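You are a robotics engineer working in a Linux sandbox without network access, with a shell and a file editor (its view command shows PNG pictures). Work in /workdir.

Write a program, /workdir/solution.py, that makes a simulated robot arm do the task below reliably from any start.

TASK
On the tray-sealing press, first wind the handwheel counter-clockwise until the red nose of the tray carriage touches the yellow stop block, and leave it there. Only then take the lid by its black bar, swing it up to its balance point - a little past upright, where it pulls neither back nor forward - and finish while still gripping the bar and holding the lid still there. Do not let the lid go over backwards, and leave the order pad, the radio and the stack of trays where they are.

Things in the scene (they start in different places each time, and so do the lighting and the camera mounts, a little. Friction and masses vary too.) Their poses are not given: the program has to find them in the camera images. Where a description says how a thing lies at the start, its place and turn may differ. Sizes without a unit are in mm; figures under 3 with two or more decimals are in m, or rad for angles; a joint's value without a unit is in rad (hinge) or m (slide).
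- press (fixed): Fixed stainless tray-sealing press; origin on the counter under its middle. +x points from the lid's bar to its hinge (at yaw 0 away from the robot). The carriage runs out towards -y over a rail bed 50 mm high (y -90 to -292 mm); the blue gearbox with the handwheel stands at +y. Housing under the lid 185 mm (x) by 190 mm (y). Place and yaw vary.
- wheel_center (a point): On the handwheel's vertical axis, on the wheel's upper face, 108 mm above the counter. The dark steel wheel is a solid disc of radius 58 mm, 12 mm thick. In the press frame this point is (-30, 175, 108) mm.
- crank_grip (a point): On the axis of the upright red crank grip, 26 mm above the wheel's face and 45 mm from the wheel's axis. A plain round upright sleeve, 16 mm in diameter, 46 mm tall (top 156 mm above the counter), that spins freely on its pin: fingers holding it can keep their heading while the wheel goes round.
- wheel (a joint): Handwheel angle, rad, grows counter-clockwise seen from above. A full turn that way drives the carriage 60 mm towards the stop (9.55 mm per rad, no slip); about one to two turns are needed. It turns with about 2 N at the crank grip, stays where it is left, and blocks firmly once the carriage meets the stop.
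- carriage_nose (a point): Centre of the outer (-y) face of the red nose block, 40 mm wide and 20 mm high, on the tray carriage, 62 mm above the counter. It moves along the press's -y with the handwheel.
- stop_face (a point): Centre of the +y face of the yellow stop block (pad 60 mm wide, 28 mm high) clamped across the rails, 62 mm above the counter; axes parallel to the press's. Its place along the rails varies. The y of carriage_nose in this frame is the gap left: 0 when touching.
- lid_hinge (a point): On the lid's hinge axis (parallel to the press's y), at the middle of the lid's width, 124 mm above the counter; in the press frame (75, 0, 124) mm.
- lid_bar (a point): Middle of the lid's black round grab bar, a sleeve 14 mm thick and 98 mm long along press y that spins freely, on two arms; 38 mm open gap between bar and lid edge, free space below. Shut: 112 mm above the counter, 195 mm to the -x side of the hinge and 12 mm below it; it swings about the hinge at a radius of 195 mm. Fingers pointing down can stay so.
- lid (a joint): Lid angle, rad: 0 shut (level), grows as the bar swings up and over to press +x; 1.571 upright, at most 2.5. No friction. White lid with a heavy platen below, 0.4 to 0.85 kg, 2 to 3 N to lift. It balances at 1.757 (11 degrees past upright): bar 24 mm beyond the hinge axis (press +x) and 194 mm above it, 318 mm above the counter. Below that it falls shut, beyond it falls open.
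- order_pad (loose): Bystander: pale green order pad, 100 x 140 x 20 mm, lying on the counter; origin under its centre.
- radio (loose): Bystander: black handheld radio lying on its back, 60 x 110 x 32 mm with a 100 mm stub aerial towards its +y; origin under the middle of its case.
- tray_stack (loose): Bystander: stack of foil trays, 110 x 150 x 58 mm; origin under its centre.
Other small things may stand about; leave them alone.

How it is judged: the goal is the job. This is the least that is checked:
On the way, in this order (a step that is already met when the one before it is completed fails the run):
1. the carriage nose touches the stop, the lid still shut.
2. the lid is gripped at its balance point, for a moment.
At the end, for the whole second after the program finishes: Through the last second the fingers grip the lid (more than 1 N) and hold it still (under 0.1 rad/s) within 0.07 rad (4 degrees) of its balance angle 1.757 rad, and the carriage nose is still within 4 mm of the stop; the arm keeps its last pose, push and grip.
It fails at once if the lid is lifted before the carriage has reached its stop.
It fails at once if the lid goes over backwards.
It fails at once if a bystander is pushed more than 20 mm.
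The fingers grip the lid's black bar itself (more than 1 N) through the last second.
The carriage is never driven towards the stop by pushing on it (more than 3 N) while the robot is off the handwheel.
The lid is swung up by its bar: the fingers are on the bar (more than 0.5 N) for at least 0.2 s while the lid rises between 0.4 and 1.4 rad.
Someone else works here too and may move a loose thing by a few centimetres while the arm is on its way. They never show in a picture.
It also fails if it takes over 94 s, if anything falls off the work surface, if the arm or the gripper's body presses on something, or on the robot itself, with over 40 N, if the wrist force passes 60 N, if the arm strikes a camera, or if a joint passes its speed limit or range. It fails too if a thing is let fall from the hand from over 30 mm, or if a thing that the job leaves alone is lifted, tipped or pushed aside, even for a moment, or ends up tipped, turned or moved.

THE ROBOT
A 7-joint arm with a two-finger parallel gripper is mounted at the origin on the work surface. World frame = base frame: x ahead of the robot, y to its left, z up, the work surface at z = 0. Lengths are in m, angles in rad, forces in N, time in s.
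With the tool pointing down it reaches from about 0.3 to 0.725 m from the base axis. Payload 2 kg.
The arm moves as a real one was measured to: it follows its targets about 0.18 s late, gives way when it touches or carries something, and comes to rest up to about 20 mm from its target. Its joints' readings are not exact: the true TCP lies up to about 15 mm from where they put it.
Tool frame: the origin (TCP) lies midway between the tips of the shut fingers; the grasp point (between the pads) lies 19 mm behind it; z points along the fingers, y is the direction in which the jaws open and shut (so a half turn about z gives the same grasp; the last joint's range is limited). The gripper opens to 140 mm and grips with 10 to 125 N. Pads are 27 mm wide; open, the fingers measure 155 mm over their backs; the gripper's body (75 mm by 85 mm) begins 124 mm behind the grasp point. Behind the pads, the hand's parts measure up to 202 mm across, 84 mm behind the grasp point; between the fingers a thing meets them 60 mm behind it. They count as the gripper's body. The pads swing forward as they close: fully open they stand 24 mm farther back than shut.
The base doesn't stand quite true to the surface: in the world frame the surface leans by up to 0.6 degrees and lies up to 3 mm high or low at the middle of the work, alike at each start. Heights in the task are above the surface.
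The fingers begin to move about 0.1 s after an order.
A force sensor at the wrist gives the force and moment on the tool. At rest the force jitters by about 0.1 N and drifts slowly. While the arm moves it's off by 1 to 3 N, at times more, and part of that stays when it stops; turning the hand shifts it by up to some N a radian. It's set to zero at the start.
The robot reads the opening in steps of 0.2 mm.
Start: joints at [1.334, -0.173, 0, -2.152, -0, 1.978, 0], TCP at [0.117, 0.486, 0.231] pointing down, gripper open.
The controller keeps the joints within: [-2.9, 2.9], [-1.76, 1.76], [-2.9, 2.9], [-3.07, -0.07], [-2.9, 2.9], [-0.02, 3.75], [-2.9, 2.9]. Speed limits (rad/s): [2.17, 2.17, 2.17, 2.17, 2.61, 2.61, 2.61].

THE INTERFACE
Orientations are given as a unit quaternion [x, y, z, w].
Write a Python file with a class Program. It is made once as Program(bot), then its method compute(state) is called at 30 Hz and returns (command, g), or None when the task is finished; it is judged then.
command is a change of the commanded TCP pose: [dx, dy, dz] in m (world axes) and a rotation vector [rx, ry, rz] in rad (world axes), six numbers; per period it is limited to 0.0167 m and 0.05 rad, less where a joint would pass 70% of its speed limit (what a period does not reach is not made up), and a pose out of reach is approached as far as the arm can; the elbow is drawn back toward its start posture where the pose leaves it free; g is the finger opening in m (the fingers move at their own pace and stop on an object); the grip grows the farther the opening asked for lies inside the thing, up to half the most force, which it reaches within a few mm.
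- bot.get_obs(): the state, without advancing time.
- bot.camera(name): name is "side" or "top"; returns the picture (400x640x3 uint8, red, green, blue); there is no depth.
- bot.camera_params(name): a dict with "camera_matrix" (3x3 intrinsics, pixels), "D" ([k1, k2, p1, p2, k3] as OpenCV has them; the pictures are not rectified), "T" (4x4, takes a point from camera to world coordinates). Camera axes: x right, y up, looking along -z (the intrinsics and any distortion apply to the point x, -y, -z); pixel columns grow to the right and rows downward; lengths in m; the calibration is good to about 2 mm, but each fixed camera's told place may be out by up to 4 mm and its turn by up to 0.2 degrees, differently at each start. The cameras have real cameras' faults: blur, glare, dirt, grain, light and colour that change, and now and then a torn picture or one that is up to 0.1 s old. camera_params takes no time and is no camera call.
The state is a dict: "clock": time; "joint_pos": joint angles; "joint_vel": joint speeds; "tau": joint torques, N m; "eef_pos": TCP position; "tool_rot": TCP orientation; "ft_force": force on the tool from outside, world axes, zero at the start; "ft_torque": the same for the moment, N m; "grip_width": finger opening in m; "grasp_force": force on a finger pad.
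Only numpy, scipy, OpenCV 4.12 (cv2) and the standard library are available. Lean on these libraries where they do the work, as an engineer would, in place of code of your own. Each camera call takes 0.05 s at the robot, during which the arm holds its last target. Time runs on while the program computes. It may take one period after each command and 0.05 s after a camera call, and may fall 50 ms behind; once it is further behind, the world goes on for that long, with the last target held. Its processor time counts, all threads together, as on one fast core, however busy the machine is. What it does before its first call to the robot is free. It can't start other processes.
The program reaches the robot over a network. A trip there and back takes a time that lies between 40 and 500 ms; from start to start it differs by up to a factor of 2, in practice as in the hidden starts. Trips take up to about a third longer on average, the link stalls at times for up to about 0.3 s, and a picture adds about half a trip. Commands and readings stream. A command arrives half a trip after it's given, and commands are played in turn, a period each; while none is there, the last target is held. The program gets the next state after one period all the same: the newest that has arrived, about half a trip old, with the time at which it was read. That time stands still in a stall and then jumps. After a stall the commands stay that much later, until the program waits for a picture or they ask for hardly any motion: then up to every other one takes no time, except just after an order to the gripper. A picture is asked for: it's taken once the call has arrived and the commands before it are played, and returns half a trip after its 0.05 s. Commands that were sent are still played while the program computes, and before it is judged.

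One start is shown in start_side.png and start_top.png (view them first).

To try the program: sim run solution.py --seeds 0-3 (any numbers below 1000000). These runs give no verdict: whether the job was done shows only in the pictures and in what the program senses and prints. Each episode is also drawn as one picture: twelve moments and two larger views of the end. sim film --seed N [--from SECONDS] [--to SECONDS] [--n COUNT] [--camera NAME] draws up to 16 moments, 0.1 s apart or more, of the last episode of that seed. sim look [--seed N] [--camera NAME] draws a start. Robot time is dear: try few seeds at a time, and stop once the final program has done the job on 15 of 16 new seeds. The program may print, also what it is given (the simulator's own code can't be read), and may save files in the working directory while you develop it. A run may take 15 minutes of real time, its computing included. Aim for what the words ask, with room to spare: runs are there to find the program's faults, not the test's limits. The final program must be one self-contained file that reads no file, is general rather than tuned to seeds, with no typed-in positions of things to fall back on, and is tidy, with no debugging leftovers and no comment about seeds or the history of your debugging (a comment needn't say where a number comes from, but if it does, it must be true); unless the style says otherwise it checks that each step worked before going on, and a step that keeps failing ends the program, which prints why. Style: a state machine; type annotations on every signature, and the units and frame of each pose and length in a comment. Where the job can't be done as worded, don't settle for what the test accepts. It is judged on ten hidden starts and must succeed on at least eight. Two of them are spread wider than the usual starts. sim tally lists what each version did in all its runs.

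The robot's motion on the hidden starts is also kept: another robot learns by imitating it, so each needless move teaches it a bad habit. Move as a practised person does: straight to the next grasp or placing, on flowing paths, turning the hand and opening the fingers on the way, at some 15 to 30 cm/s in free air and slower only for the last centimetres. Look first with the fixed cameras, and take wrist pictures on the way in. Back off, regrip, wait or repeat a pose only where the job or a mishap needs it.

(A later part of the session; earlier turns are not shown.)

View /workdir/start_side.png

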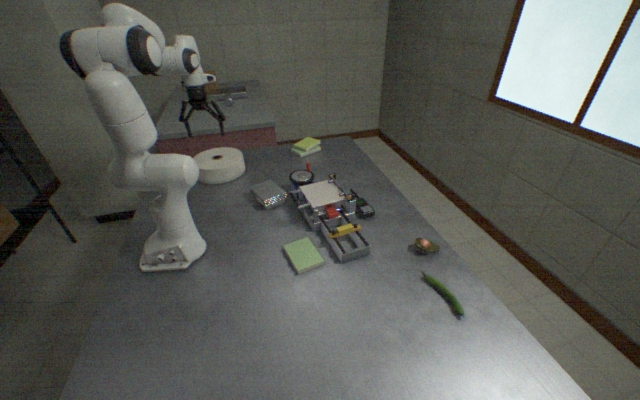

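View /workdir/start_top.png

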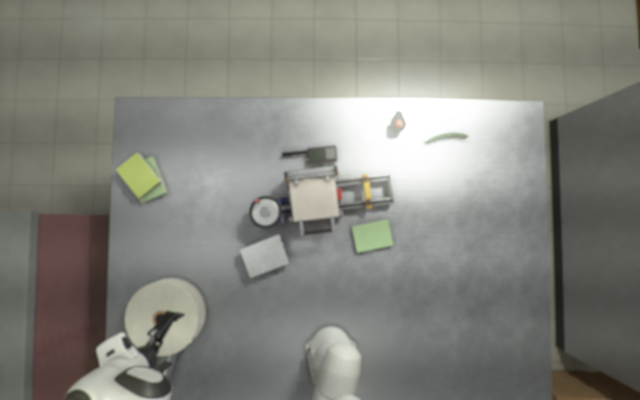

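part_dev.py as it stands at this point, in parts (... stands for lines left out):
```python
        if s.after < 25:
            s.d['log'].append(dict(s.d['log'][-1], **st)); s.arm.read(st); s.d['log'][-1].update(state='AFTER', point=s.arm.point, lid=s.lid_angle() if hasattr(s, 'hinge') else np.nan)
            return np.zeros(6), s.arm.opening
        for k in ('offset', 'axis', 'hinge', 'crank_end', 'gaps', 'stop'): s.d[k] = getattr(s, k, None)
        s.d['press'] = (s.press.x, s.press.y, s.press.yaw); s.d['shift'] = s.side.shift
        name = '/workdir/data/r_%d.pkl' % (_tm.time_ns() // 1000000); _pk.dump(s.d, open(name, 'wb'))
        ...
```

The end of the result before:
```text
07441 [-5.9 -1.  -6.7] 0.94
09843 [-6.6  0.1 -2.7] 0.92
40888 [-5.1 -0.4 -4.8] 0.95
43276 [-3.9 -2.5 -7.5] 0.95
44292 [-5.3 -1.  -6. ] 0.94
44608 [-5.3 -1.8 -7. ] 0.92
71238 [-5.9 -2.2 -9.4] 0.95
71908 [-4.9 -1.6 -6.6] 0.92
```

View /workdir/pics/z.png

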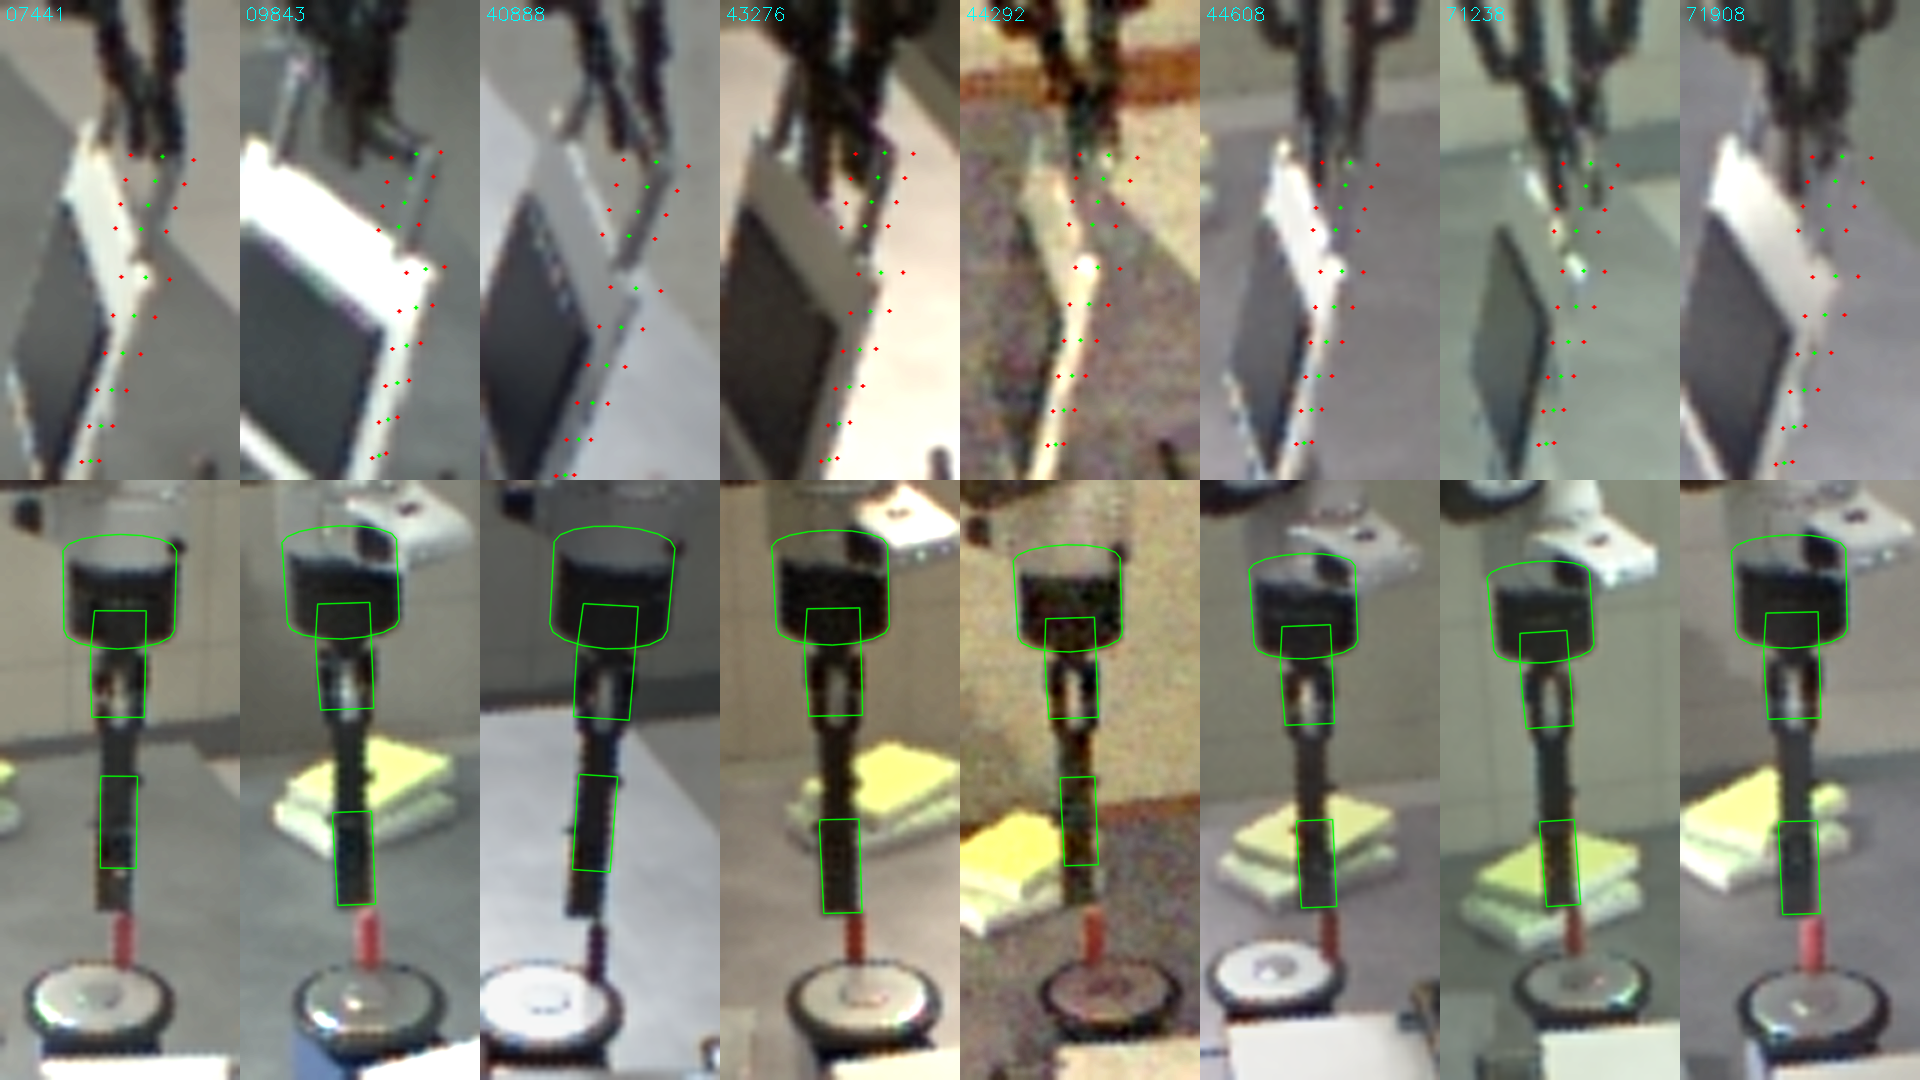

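```bash
cd /workdir; cat part_vis.py part_ctl.py part_dev.py > dev.py; sim run dev.py --seeds 8-15 | grep -v drawn; python3 ev.py 8; python3 pr.py -2 -1; cp pics/z.png pics/z2.png; python3 pol.py 8
```

View /workdir/pics/z.png

View /workdir/pics/z2.png

```text
seed 8: ran (19.23 s, 0.17 s of it while the program computed)
  peaks (forces smoothed over 0.04 s; joint_speed as a share of its limit): {'wrist_N': 10.43, 'joint_speed': 0.37}
  printed:
    /workdir/data/r_1799224112190.pkl DONE [0.556 0.1   0.158] off [-4.4 -4.7 -5.5] gaps [2.  0.2] lid 1.745
seed 9: ran (20.11 s, 0.23 s of it while the program computed)
  peaks (forces smoothed over 0.04 s; joint_speed as a share of its limit): {'wrist_N': 10.69, 'joint_speed': 0.27}
  printed:
    /workdir/data/r_1799224112978.pkl DONE [ 0.648 -0.019  0.15 ] off [ 1.6  1.5 -4.3] gaps [-1.5 -3.4] lid 1.755
seed 10: ran (22.32 s, 0.24 s of it while the program computed)
  peaks (forces smoothed over 0.04 s; joint_speed as a share of its limit): {'wrist_N': 11.95, 'joint_speed': 0.41}
  printed:
    /workdir/data/r_1799224113425.pkl DONE [ 0.544 -0.021 -0.163] off [-9.9  2.  -7.5] gaps [-1. -0.] lid 1.742
seed 11: ran (18.42 s, 0.24 s of it while the program computed)
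  peaks (forces smoothed over 0.04 s; joint_speed as a share of its limit): {'wrist_N': 10.9, 'joint_speed': 0.63}
  printed:
    /workdir/data/r_1799224110369.pkl DONE [ 0.55  -0.036 -0.221] off [-10.5   1.1  -1.2] gaps [0. 1.] lid 1.740
seed 12: ran (18.44 s, 0.17 s of it while the program computed)
  peaks (forces smoothed over 0.04 s; joint_speed as a share of its limit): {'wrist_N': 9.37, 'joint_speed': 0.47}
  printed:
    /workdir/data/r_1799224132251.pkl DONE [ 0.6    0.162 -0.149] off [-5.7  2.2 -6.3] gaps [3.5 4.1] lid 1.741
seed 13: ran (17.87 s, 0.17 s of it while the program computed)
  peaks (forces smoothed over 0.04 s; joint_speed as a share of its limit): {'wrist_N': 12.23, 'joint_speed': 0.4}
  printed:
    /workdir/data/r_1799224133381.pkl DONE [ 0.608  0.115 -0.109] off [ 1.2  1.2 -7.8] gaps [2. 1.] lid 1.744
seed 14: ran (18.08 s, 0.18 s of it while the program computed)
  peaks (forces smoothed over 0.04 s; joint_speed as a share of its limit): {'wrist_N': 11.92, 'joint_speed': 0.35}
  printed:
    /workdir/data/r_1799224133310.pkl DONE [0.575 0.021 0.194] off [-4.1  2.1 -5. ] gaps [ 1.5 -2.1] lid 1.740
seed 15: ran (21.62 s, 0.17 s of it while the program computed)
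  peaks (forces smoothed over 0.04 s; joint_speed as a share of its limit): {'wrist_N': 12.6, 'joint_speed': 0.46}
  printed:
    /workdir/data/r_1799224136989.pkl DONE [ 0.553  0.07  -0.215] off [-3.8 -1.6 -7.1] gaps [1.5 2.3] lid 1.744
8 run
10369 [ 0.55 -0.04 -0.22] off [-10.   1.  -1.] gaps [0. 1.] crankerr [5. 1. 0.] barerr [ 1. -3.  5.] desc -3..-2 | lid-bal kin -0.017 hand +0.002 (0.84 r204) edge -0.021 (0.49) drift 0.000 Tbal 0.5 T 15.8
12190 [0.56 0.1  0.16] off [-4. -5. -5.] gaps [2.  0.2] crankerr [ 4.  3. -0.] barerr [3. 0. 6.] desc -8..-8 | lid-bal kin -0.012 hand +0.007 (0.87 r211) edge +0.003 (0.49) drift 0.000 Tbal 0.5 T 16.6
12978 [ 0.65 -0.02  0.15] off [ 2.  2. -4.] gaps [-1.5 -3.4] crankerr [ 1.  0. -0.] barerr [ 4. -1.  6.] desc -7..-6 | lid-bal kin -0.002 hand +0.044 (0.73 r202) edge -0.017 (0.16) drift 0.000 Tbal 1.9 T 17.6
13425 [ 0.54 -0.02 -0.16] off [-10.   2.  -8.] gaps [-1. -0.] crankerr [ 4. -0.  3.] barerr [0. 1. 3.] desc -5..-4 | lid-bal kin -0.015 hand +0.001 (0.85 r209) edge -0.043 (0.37) drift 0.000 Tbal 0.5 T 19.9
32251 [ 0.6   0.16 -0.15] off [-6.  2. -6.] gaps [3.5 4.1] crankerr [ 3. -3.  1.] barerr [ 2. -2.  5.] desc -9..-6 | lid-bal kin -0.016 hand -0.003 (0.81 r202) edge -0.005 (0.46) drift 0.001 Tbal 0.5 T 16.0
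33310 [0.57 0.02 0.19] off [-4.  2. -5.] gaps [ 1.5 -2.1] crankerr [ 3. -2.  0.] barerr [ 1. -0.  5.] desc -7..-6 | lid-bal kin -0.017 hand +0.007 (0.83 r207) edge +0.037 (0.26) drift 0.000 Tbal 0.5 T 15.7
33381 [ 0.61  0.12 -0.11] off [ 1.  1. -8.] gaps [2. 1.] crankerr [ 3. -3. -1.] barerr [ 4. -1.  5.] desc -6..-5 | lid-bal kin -0.013 hand +0.006 (0.85 r206) edge -0.207 (0.04) drift 0.000 Tbal 0.5 T 15.2
36989 [ 0.55  0.07 -0.22] off [-4. -2. -7.] gaps [1.5 2.3] crankerr [ 2.  1. -1.] barerr [ 4. -0.  5.] desc -10..-8 | lid-bal kin -0.013 hand -0.001 (0.87 r206) edge -0.003 (0.38) drift 0.001 Tbal 0.5 T 19.1
data/r_1799224133381.pkl [('LOWER_TO_CRANK', 3.73), ('GRIP_CRANK', 4.58), ('WIND', 4.94), ('RELEASE_CRANK', 8.61), ('REACH_BAR', 9.18), ('GRIP_BAR', 11.47), ('SWING', 11.91), ('BALANCE', 14.74), ('AFTER', 15.24)]
data/r_1799224136989.pkl [('LOWER_TO_CRANK', 3.97), ('GRIP_CRANK', 4.8), ('WIND', 5.2), ('RELEASE_CRANK', 12.5), ('REACH_BAR', 13.15), ('GRIP_BAR', 15.55), ('SWING', 15.95), ('BALANCE', 18.62), ('AFTER', 19.12)]
10369 [-10.4   1.6  -1.4] 0.82
12190 [-3.9 -2.  -6.7] 0.9
12978 [ 0.6 -1.5 -2.7] 0.92
13425 [-10.4  -0.2  -6.4] 0.92
32251 [-6.3 -0.6 -5. ] 0.91
33310 [-4.7 -0.6 -3.7] 0.93
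33381 [ 0.3 -2.5 -6.2] 0.9
36989 [-3.9 -1.9 -6.9] 0.89
```

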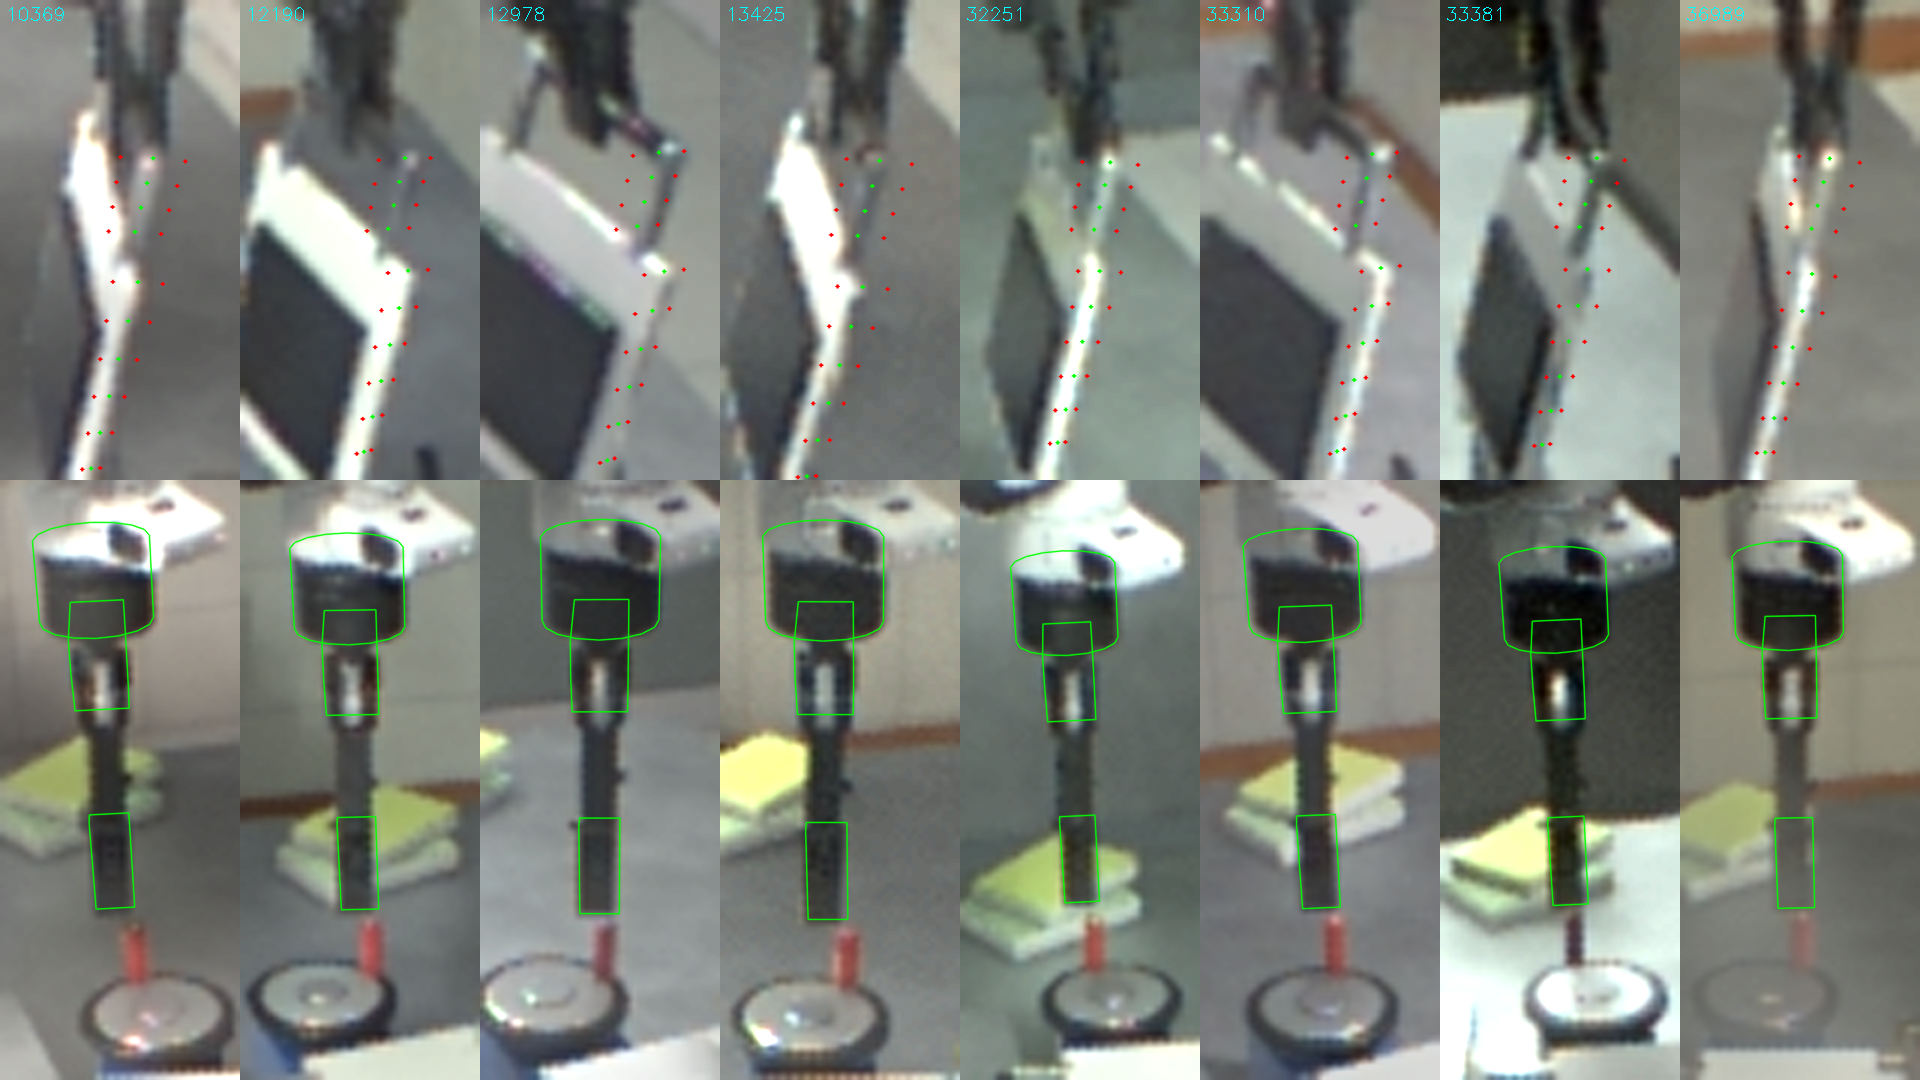

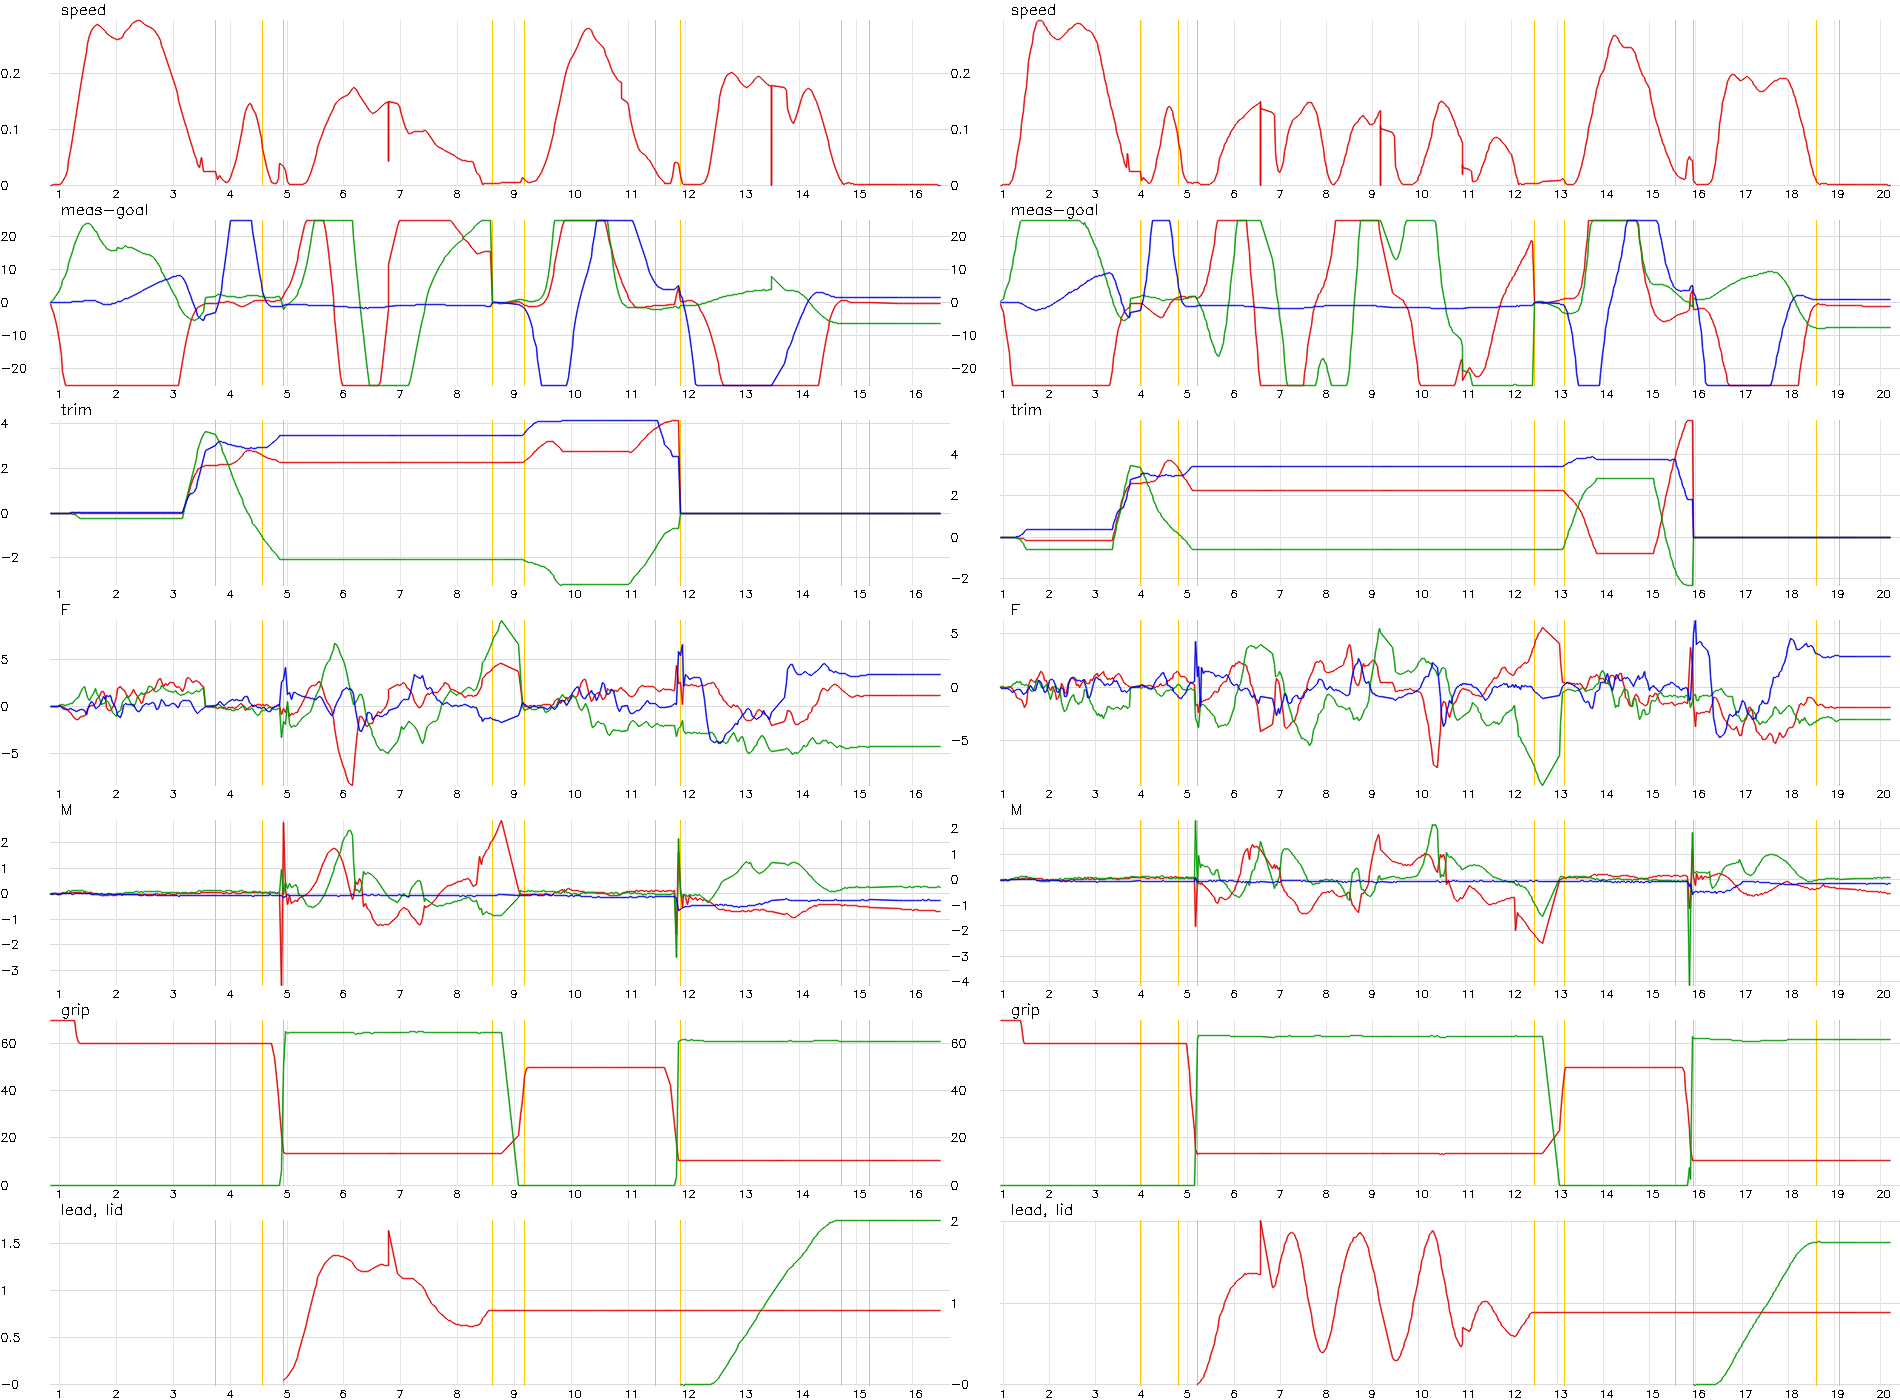

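```bash
cd /workdir; python3 - <<'E'
import pickle,glob,numpy as np
for f in sorted(glob.glob('data/r_*')):
    L=[l for l in pickle.load(open(f,'rb'))['log'] if l['state']=='WIND']
    r=np.array([-l['F']@[-np.sin(l['crank']),np.cos(l['crank']),0] for l in L]);print('%.1f'%r[:-18].max(),end=' ')
s=open('part_ctl.py').read()
s=s[:s.index("# ---------------------------------------------------------------- the job")]+'''# ---------------------------------------------------------------- the job

CRANK_GRASP_Z, CRANK_HOVER_Z = 0.142, 0.208     # m, the grasp point's height above the counter
CROSSING_Z = 0.225                              # m, likewise, clear of the crank and the shut lid
CRANK_OPENING, BAR_OPENING = 0.060, 0.050       # m
CRANK_THICKNESS, BAR_THICKNESS = 0.016, 0.014   # m
COLOUR_BLEED = 0.0025                           # m, by which a coloured block's edge looks too far out
WIND_RATE, CREEP_RATE = 3.2, 0.9                # rad/s
WIND_ACCEL = 6.0                                # rad/s^2
STOP_FORCE, BRAKE_FORCE = 7.0, 12.0             # N, against the winding
BUMP_FORCE, OVERLOAD = 10.0, 40.0               # N
SWING_END = BALANCE - 0.012                     # rad; a little short, so that the arm need not reverse
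BALANCE_TOLERANCE = 0.02                        # rad
MAX_RETRIES = 3
STATE_TIMEOUT = 20.0                            # s


class State(Enum):
    """The job's steps in order, then the two that mend a mishap."""
    LOOK = auto()
    REACH_CRANK = auto()
    LOWER_TO_CRANK = auto()
    GRIP_CRANK = auto()
    WIND = auto()
    RELEASE_CRANK = auto()
    REACH_BAR = auto()
    GRIP_BAR = auto()
    SWING = auto()
    BALANCE = auto()
    DONE = auto()
    RETREAT = auto()
    RISE_FROM_BAR = auto()


class Program:
    """The state machine: each state has a method that runs once a period and may name the next state."""

    top: Camera
    side: Camera
    press: Press
    stop: float                 # m, press frame: y of the stop's face
    gap: float                  # m, between nose and stop after winding
    crank: float                # rad, world: the crank's heading about the wheel's axis, counting turns
    crank_end: float            # rad, likewise: where the carriage should meet the stop
    lead: float                 # rad, likewise: where the crank is being led
    rate: float                 # rad/s, of the lead
    axis: Array                 # m, arm frame: the wheel's axis at the height of the grasp
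    axis_guess: Array           # m, arm frame: its x, y by the cameras alone
    track: list[Array]          # m, arm frame: x, y of the grasp point while winding
    sight: Array                # world: unit vector from the side camera to the hand above the crank
    hinge: Array                # m, arm frame
    steady: int                 # periods for which the lid has stood still at its balance

    def __init__(self, bot: Any) -> None:
        self.bot = bot
        self.arm = Arm(bot.get_obs())
        self.home = self.arm.goal           # start pose, m, arm frame
        self.offset = np.zeros(3)           # m: a point in the world frame less the same in the arm frame
        self.state = State.LOOK
        self.ticks = 0                      # periods spent in this state
        self.retries = 0

    def compute(self, state: dict[str, Any]) -> Optional[tuple[Array, float]]:
        """One period: the change of the commanded TCP pose (m, rad, world axes) and the opening (m)."""
        self.arm.read(state)
        try:
            if self.ticks * PERIOD > STATE_TIMEOUT:
                raise Failure("it took too long")
            following = getattr(self, self.state.name.lower())()
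        except Failure as failure:
            print(f"Stopped in {self.state.name}: {failure}")
            return None
        self.ticks += 1
        if following is not None:
            self.state, self.ticks = following, 0
        return None if self.state is State.DONE else self.arm.command()

    # Helpers

    def retry(self, reason: str, state: State) -> State:
        """Count a mishap and go to the state that mends it; too many end the program."""
        self.retries += 1
        if self.retries > MAX_RETRIES:
            raise Failure(reason)
        print(f"{self.state.name}: {reason}; trying again")
        self.arm.anchor()
        return state

    def crank_point(self, z: float) -> Array:
        """The point (m, arm frame) on the crank's axis at height z (m) above the counter."""
        foot = self.press.to_world(WHEEL_CENTRE) * [1, 1, 0] + CRANK_RADIUS * radial(self.crank)
        return foot + z * UP - self.offset

    def sight_hand(self) -> bool:
        """Correct the offset from a side picture of the resting hand; False if it is not to be seen."""
        arm = self.arm
        picture = self.bot.camera("side")
        arm.read(self.bot.get_obs())
        tcp = arm.point - arm.rotation.apply(GRASP_POINT) + self.offset     # m, world
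        correction, match = find_hand(self.side, picture, tcp, arm.rotation, arm.width)
        if match < 0.45:
            return False
        self.offset = self.offset + correction
        arm.force_zero = arm.force_zero + arm.force()
        return True

    def holds(self, thickness: float) -> bool:
        """Whether the fingers squeeze a thing of this thickness (m)."""
        return self.arm.squeeze > 5.0 and abs(self.arm.width - thickness) < 0.007

    def grip(self, thickness: float, held: State, missed: State) -> Optional[State]:
        """Shut the fingers on a thing of this thickness (m) and wait for the hand to settle on it."""
        arm = self.arm
        arm.opening = 0.0
        if arm.width > 0.03:
            arm.steer()
        if self.holds(thickness) and arm.at_rest(0.025):
            return held
        if arm.width < 0.004 or self.ticks * PERIOD > 2.5:
            return self.retry("the fingers missed", missed)
        return None

    def fit_axis(self) -> None:
        """Refine the wheel's axis from the circle that the hand is led on."""
        self.track.append(self.arm.point[:2])
        track = np.array(self.track)

        def misfit(axis: Array) -> Array:
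            return np.r_[np.linalg.norm(track - axis, axis=1) - CRANK_RADIUS, 1.5 * (axis - self.axis_guess)]

        self.axis[:2] = least_squares(misfit, self.axis[:2], method="lm", max_nfev=10).x

    def lid_angle(self) -> float:
        """The lid's angle (rad) by the hand's place about the hinge."""
        shut, spoke = bar_from_hinge(0.0), self.arm.point - self.hinge      # m; press axes, world axes
        return float(np.arctan2(spoke[2], -spoke @ radial(self.press.yaw)) - np.arctan2(shut[2], -shut[0]))

    def check_bar(self) -> None:
        """End the program if the bar is lost or the lid does not follow."""
        if not self.holds(BAR_THICKNESS):
            raise Failure("the bar slipped from the fingers")
        if np.linalg.norm(self.arm.force()) > OVERLOAD:
            raise Failure("the lid jams")

    # States

    def look(self) -> Optional[State]:
        """Find the press, the crank and the gap to be wound shut."""
        self.top, self.side = (
            Camera(self.bot.camera_params(name), [self.bot.camera(name) for _ in range(count)])
            for name, count in (("top", 3), ("side", 2)))
        self.press, match = find_press(self.top)
        if match < 0.3 or align(self.side, self.press) < 0.15:
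            return self.retry("the press is not to be seen", State.LOOK)
        (top_red, top_yellow), (side_red, _) = self.top.tints(), self.side.tints()
        self.crank, clarity = find_crank([(self.top, top_red), (self.side, side_red)], self.press)
        if clarity < 0.05:
            return self.retry("the crank is not to be seen", State.LOOK)
        self.stop = band_edges(self.top, top_yellow, self.press, STOP_TOP, 0.02)[1]
        nose = min(band_edges(self.top, top_red, self.press, NOSE_TOP, 0.012)[0],       # y in m, press frame
                   band_edges(self.side, side_red, self.press, NOSE_BOTTOM, 0.012)[0])
        self.crank_end = self.crank + (nose - self.stop + 2 * COLOUR_BLEED) / FEED
        return State.REACH_CRANK

    def reach_crank(self) -> Optional[State]:
        """Go over the crank and see where the hand truly is.

        The jaws lie along the side camera's line of sight: they take up the error it cannot see.
        """
        arm = self.arm
        if self.ticks == 0:
            hover = self.crank_point(CRANK_HOVER_Z)     # m, arm frame
            self.sight = (hover - self.side.position) / np.linalg.norm(hover - self.side.position)
            wrist_centred = Rotation.from_euler("xz", [np.pi, np.arctan2(hover[1], hover[0])])
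            rotation = hand_down(np.arctan2(self.sight[1], self.sight[0]), wrist_centred)
            arm.path = glide(arm.goal, [hover + 0.04 * UP], (hover, rotation))
            arm.opening = CRANK_OPENING
        arm.steer()
        if not arm.at_rest(0.03):
            return None
        return State.LOWER_TO_CRANK if self.sight_hand() else self.retry("the hand is not to be seen", State.RETREAT)

    def lower_to_crank(self) -> Optional[State]:
        """Bring the open fingers down around the crank."""
        arm = self.arm
        if self.ticks == 0:
            arm.path = glide(arm.goal, [self.crank_point(CRANK_TOP + 0.03)],
                             (self.crank_point(CRANK_GRASP_Z), arm.goal[1]))
        arm.steer()
        if arm.force()[2] > BUMP_FORCE:
            return self.retry("the fingers met something", State.RETREAT)
        return State.GRIP_CRANK if arm.arrived() else None

    def grip_crank(self) -> Optional[State]:
        """Shut the fingers on the crank."""
        return self.grip(CRANK_THICKNESS, State.WIND, State.RETREAT)

    def wind(self) -> Optional[State]:
        """Turn the wheel counter-clockwise, slowly over the last stretch, until it blocks."""
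        arm = self.arm
        if self.ticks == 0:
            self.axis = arm.goal[0] - CRANK_RADIUS * radial(self.crank)
            self.axis_guess, self.track = self.axis[:2].copy(), []
            self.lead, self.rate = self.crank, 0.0
        if arm.fresh:
            self.fit_axis()
        self.crank += np.angle(complex(*(arm.point - self.axis)[:2]) * np.exp(-1j * self.crank))
        resistance = -arm.force() @ radial(self.crank + np.pi / 2)      # N
        if not self.holds(CRANK_THICKNESS):
            return self.retry("the crank slipped from the fingers", State.RETREAT)
        if self.lead - self.crank > 0.3 and resistance > STOP_FORCE and arm.at_rest(0.012):
            return State.RELEASE_CRANK
        if np.linalg.norm(arm.force()) > OVERLOAD:
            return self.retry("the wheel jams", State.RETREAT)

        before_creep = max(self.crank_end - 0.25 - self.lead, 0.0)      # rad
        rate = 0.0 if resistance > BRAKE_FORCE else min(WIND_RATE, np.sqrt(CREEP_RATE**2 + WIND_ACCEL * before_creep))
        self.rate = min(rate, self.rate + WIND_ACCEL * PERIOD)
        self.lead += self.rate * PERIOD
        arm.goal = (self.axis + CRANK_RADIUS * radial(self.lead), arm.goal[1])
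        return None

    def release_crank(self) -> Optional[State]:
        """Ease off, let go, and while the fingers open check that the carriage is at the stop."""
        arm = self.arm
        opening_tick, picture_tick = 4, 5
        if self.ticks == 0:
            arm.anchor()
        elif self.ticks == opening_tick:
            arm.opening = BAR_OPENING
        elif self.ticks == picture_tick:
            view = Camera(self.bot.camera_params("top"), [self.bot.camera("top")])
            nose = band_edges(view, view.tints()[0], self.press, NOSE_TOP, 0.012)[0]    # y in m, press frame
            self.gap = min(nose - self.stop, (self.crank_end - self.crank) * FEED)
        if self.ticks < picture_tick or arm.width < BAR_OPENING - 0.015:
            return None
        if self.gap > 0.008:
            return self.retry("the wheel blocked short of the stop", State.RETREAT)
        # The circle that was wound gives the offset along the side camera's line of sight.
        error = (self.press.to_world(WHEEL_CENTRE) - self.offset - self.axis)[:2]       # m, world axes
        self.offset = self.offset + self.sight * (error @ self.sight[:2]) / (self.sight[:2] @ self.sight[:2])
        return State.REACH_BAR

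    def reach_bar(self) -> Optional[State]:
        """Arc up and over to the bar, and come down with one finger in the gap behind it."""
        arm = self.arm
        if self.ticks == 0:
            bar = self.press.to_world(BAR_SHUT) - self.offset                           # m, arm frame
            over_start, over_bar = (np.r_[point[:2], CROSSING_Z] for point in (arm.goal[0], bar))
            arm.path = glide(arm.goal, [over_start, over_start, over_bar, over_bar, bar + 0.06 * UP],
                             (bar, hand_down(self.press.yaw, arm.goal[1])))
        arm.steer()
        if arm.force()[2] > BUMP_FORCE:
            return self.retry("the fingers met something", State.RISE_FROM_BAR)
        return State.GRIP_BAR if arm.arrived() else None

    def grip_bar(self) -> Optional[State]:
        """Shut the fingers on the bar."""
        return self.grip(BAR_THICKNESS, State.SWING, State.RISE_FROM_BAR)

    def swing(self) -> Optional[State]:
        """Carry the bar round the hinge; where the reach is long, the hand leans with the lid."""
        arm = self.arm
        if self.ticks == 0:
            self.hinge = arm.point - self.press.turn(bar_from_hinge(0.0))
            shares = pace(SWING_END * np.linalg.norm(BAR_SHUT - HINGE), SWING_SPEED)
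            points = self.hinge + self.press.turn(bar_from_hinge(SWING_END * shares))   # m, arm frame
            lean = np.arcsin(np.clip((np.linalg.norm(points[-1, :2]) - EASY_REACH) / HAND_LENGTH, 0.0, 0.55))
            leaning = Rotation.from_rotvec(np.outer(lean * ease(shares), radial(self.press.yaw - np.pi / 2)))
            strain = arm.goal[0] + arm.trim - arm.point     # m, world axes; it is let out along the way
            arm.path = deque(zip(points + np.outer(1 - shares, strain), leaning * arm.goal[1]))
            arm.trim = np.zeros(3)
        self.check_bar()
        return State.BALANCE if arm.at_rest(0.03) else None

    def balance(self) -> Optional[State]:
        """Ease the lid the last bit to its balance angle and see that it stays there."""
        arm = self.arm
        self.check_bar()
        error = BALANCE - self.lid_angle()                  # rad
        still = self.ticks > 0 and abs(error) < BALANCE_TOLERANCE and arm.at_rest(0.004)
        self.steady = self.steady + 1 if still else 0
        if arm.fresh and abs(error) >= BALANCE_TOLERANCE:
            onward = self.press.turn(np.cross([0.0, 1.0, 0.0], bar_from_hinge(BALANCE)))    # m per rad, world
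            arm.trim = np.clip(arm.trim + 2.0 * PERIOD * np.clip(error, -0.05, 0.05) * onward, -MAX_TRIM, MAX_TRIM)
        return State.DONE if self.steady * PERIOD > 0.4 else None

    def retreat(self) -> Optional[State]:
        """After a mishap at the crank: let go, clear the cameras' view and start afresh."""
        arm = self.arm
        if self.ticks == 0:
            arm.opening = CRANK_OPENING
            above = np.r_[arm.goal[0][:2], CROSSING_Z + 0.03]       # m, arm frame
            arm.path = deque([arm.goal] * 10) + glide(arm.goal, [above] * 4, self.home)
        return State.LOOK if arm.at_rest() else None

    def rise_from_bar(self) -> Optional[State]:
        """After a mishap at the bar: let go, rise, and see anew where the hand truly is."""
        arm = self.arm
        if self.ticks == 0:
            arm.opening = BAR_OPENING
            above = np.r_[arm.goal[0][:2], CROSSING_Z]              # m, arm frame
            arm.path = deque([arm.goal] * 10) + glide(arm.goal, [], (above, arm.goal[1]))
        if not arm.at_rest():
            return None
        return State.REACH_BAR if self.sight_hand() else self.retry("the hand is not to be seen", State.RISE_FROM_BAR)
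'''
def rep(a,b):
    global s
    assert s.count(a)==1,a
    s=s.replace(a,b)
rep('''    def steer(self)''','''    def arrived(self) -> bool:
        """Whether the path is played out and the grasp point has all but reached its end."""
        return not self.path and np.linalg.norm(self.goal[0] - self.point) < 0.008

    def steer(self)''')
rep("-0.03, 0.03)","-MAX_TRIM, MAX_TRIM)")
rep('''# rad/s, the hand's peak
''','''# rad/s, the hand's peak
MAX_TRIM = 0.03                                 # m
EASY_REACH = 0.65                               # m from the base axis, fingers down, at the open lid's height
HAND_LENGTH = 0.33                              # m from the grasp point to the wrist
''')
rep("# time, point, force","# s; m, arm frame; N")
rep("Pose = (self.point, self.rotation)\n","Pose = (self.point, self.rotation)   # m, arm frame\n")
rep("# the latest goal points","# the latest goal points, m, arm frame")
rep("# commanded TCP, arm frame","# commanded TCP, m, arm frame")
rep("    h = opening / 2\n    tip = -0.024 * (opening / 0.140) ** 2\n","    h = opening / 2                                     # m, y of a pad's face\n    tip = -0.024 * (opening / 0.140) ** 2               # m, z of a fingertip\n")
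rep("from the given TCP, and the match.","from the TCP (m, world), and the match.")
open('part_ctl.py','w').write(s)
d=open('part_dev.py').read()
d=d.replace("for k in ('offset',","s.gaps=(getattr(s,'gap',np.nan),(s.crank_end-s.crank)*FEED)\n        for k in ('offset',")
open('part_dev.py','w').write(d)
E
cat part_vis.py part_ctl.py > solution.py; awk 'length>120' solution.py; python3 -m pyflakes solution.py 2>&1 | head -3
cat solution.py part_dev.py > dev.py
cat dev.py > inj.py; cat >> inj.py <<'E'
_Dev=Program
class Program(_Dev):
    def look(s):
        r=_Dev.look(s); s.n=getattr(s,'n',0)+1
        if s.n==1: s.crank+=1.3; s.crank_end+=1.3
        if s.n==2: s.crank_end+=4
        return r
    def release_crank(s):
        r=_Dev.release_crank(s)
        if r is State.REACH_BAR: s.offset=s.offset-[.022,0,0]
        return r
E
sim run inj.py --seeds 16-17 | grep -v drawn; python3 ev.py -2; python3 pr.py -2 -1
```

View /workdir/pics/z.png

```text
3.5 4.4 4.1 4.3 4.3 11.4 3.6 4.1 3.7 4.3 3.6 4.4 4.2 4.1 4.1 4.7 seed 16: ran (32.47 s, 0.38 s of it while the program computed)
  peaks (forces smoothed over 0.04 s; joint_speed as a share of its limit): {'wrist_N': 23.37, 'joint_speed': 0.35}
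  printed:
    GRIP_CRANK: the fingers missed; trying again
    REACH_BAR: the fingers met something; trying again
    /workdir/data/r_1799224324307.pkl DONE [ 0.554 -0.101 -0.065] off [-7.6 -4.9 -1.7] gaps [ 0.  37.7] lid 1.742
seed 17: ran (27.33 s, 0.39 s of it while the program computed)
  peaks (forces smoothed over 0.04 s; joint_speed as a share of its limit): {'wrist_N': 25.84, 'joint_speed': 0.4}
  printed:
    GRIP_CRANK: the fingers missed; trying again
    /workdir/data/r_1799224320681.pkl DONE [ 0.578  0.047 -0.055] off [-31.5   1.2  -4.9] gaps [ 0.  37.2] lid 1.745
2 run
20681 [ 0.58  0.05 -0.06] off [-32.   1.  -5.] gaps [ 0.  37.2] crankerr [ 1. -1.  2.] barerr [-19.  -1.  -4.] desc 12..12 | lid-bal kin -0.012 hand +0.018 (0.84 r197) edge -0.025 (0.27) drift 0.000 Tbal 0.5 T 24.9
24307 [ 0.55 -0.1  -0.07] off [-8. -5. -2.] gaps [ 0.  37.7] crankerr [4. 1. 3.] barerr [2. 0. 6.] desc -8..-7 | lid-bal kin -0.015 hand -0.007 (0.83 r207) edge +0.001 (0.62) drift 0.000 Tbal 0.5 T 30.0
data/r_1799224320681.pkl [('LOWER_TO_CRANK', 3.62), ('GRIP_CRANK', 4.47), ('RETREAT', 4.91), ('LOOK', 8.44), ('REACH_CRANK', 9.37), ('LOWER_TO_CRANK', 12.22), ('GRIP_CRANK', 13.13), ('WIND', 13.49), ('RELEASE_CRANK', 17.56), ('REACH_BAR', 18.09), ('GRIP_BAR', 21.27), ('SWING', 21.73), ('BALANCE', 24.4), ('AFTER', 24.89)]
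data/r_1799224324307.pkl [('LOWER_TO_CRANK', 4.23), ('GRIP_CRANK', 5.17), ('RETREAT', 5.64), ('LOOK', 9.57), ('REACH_CRANK', 10.74), ('LOWER_TO_CRANK', 14.3), ('GRIP_CRANK', 15.28), ('WIND', 15.71), ('RELEASE_CRANK', 20.7), ('REACH_BAR', 21.16), ('RISE_FROM_BAR', 23.05), ('REACH_BAR', 24.79), ('GRIP_BAR', 26.3), ('SWING', 26.8), ('BALANCE', 29.46), ('AFTER', 29.97)]
```

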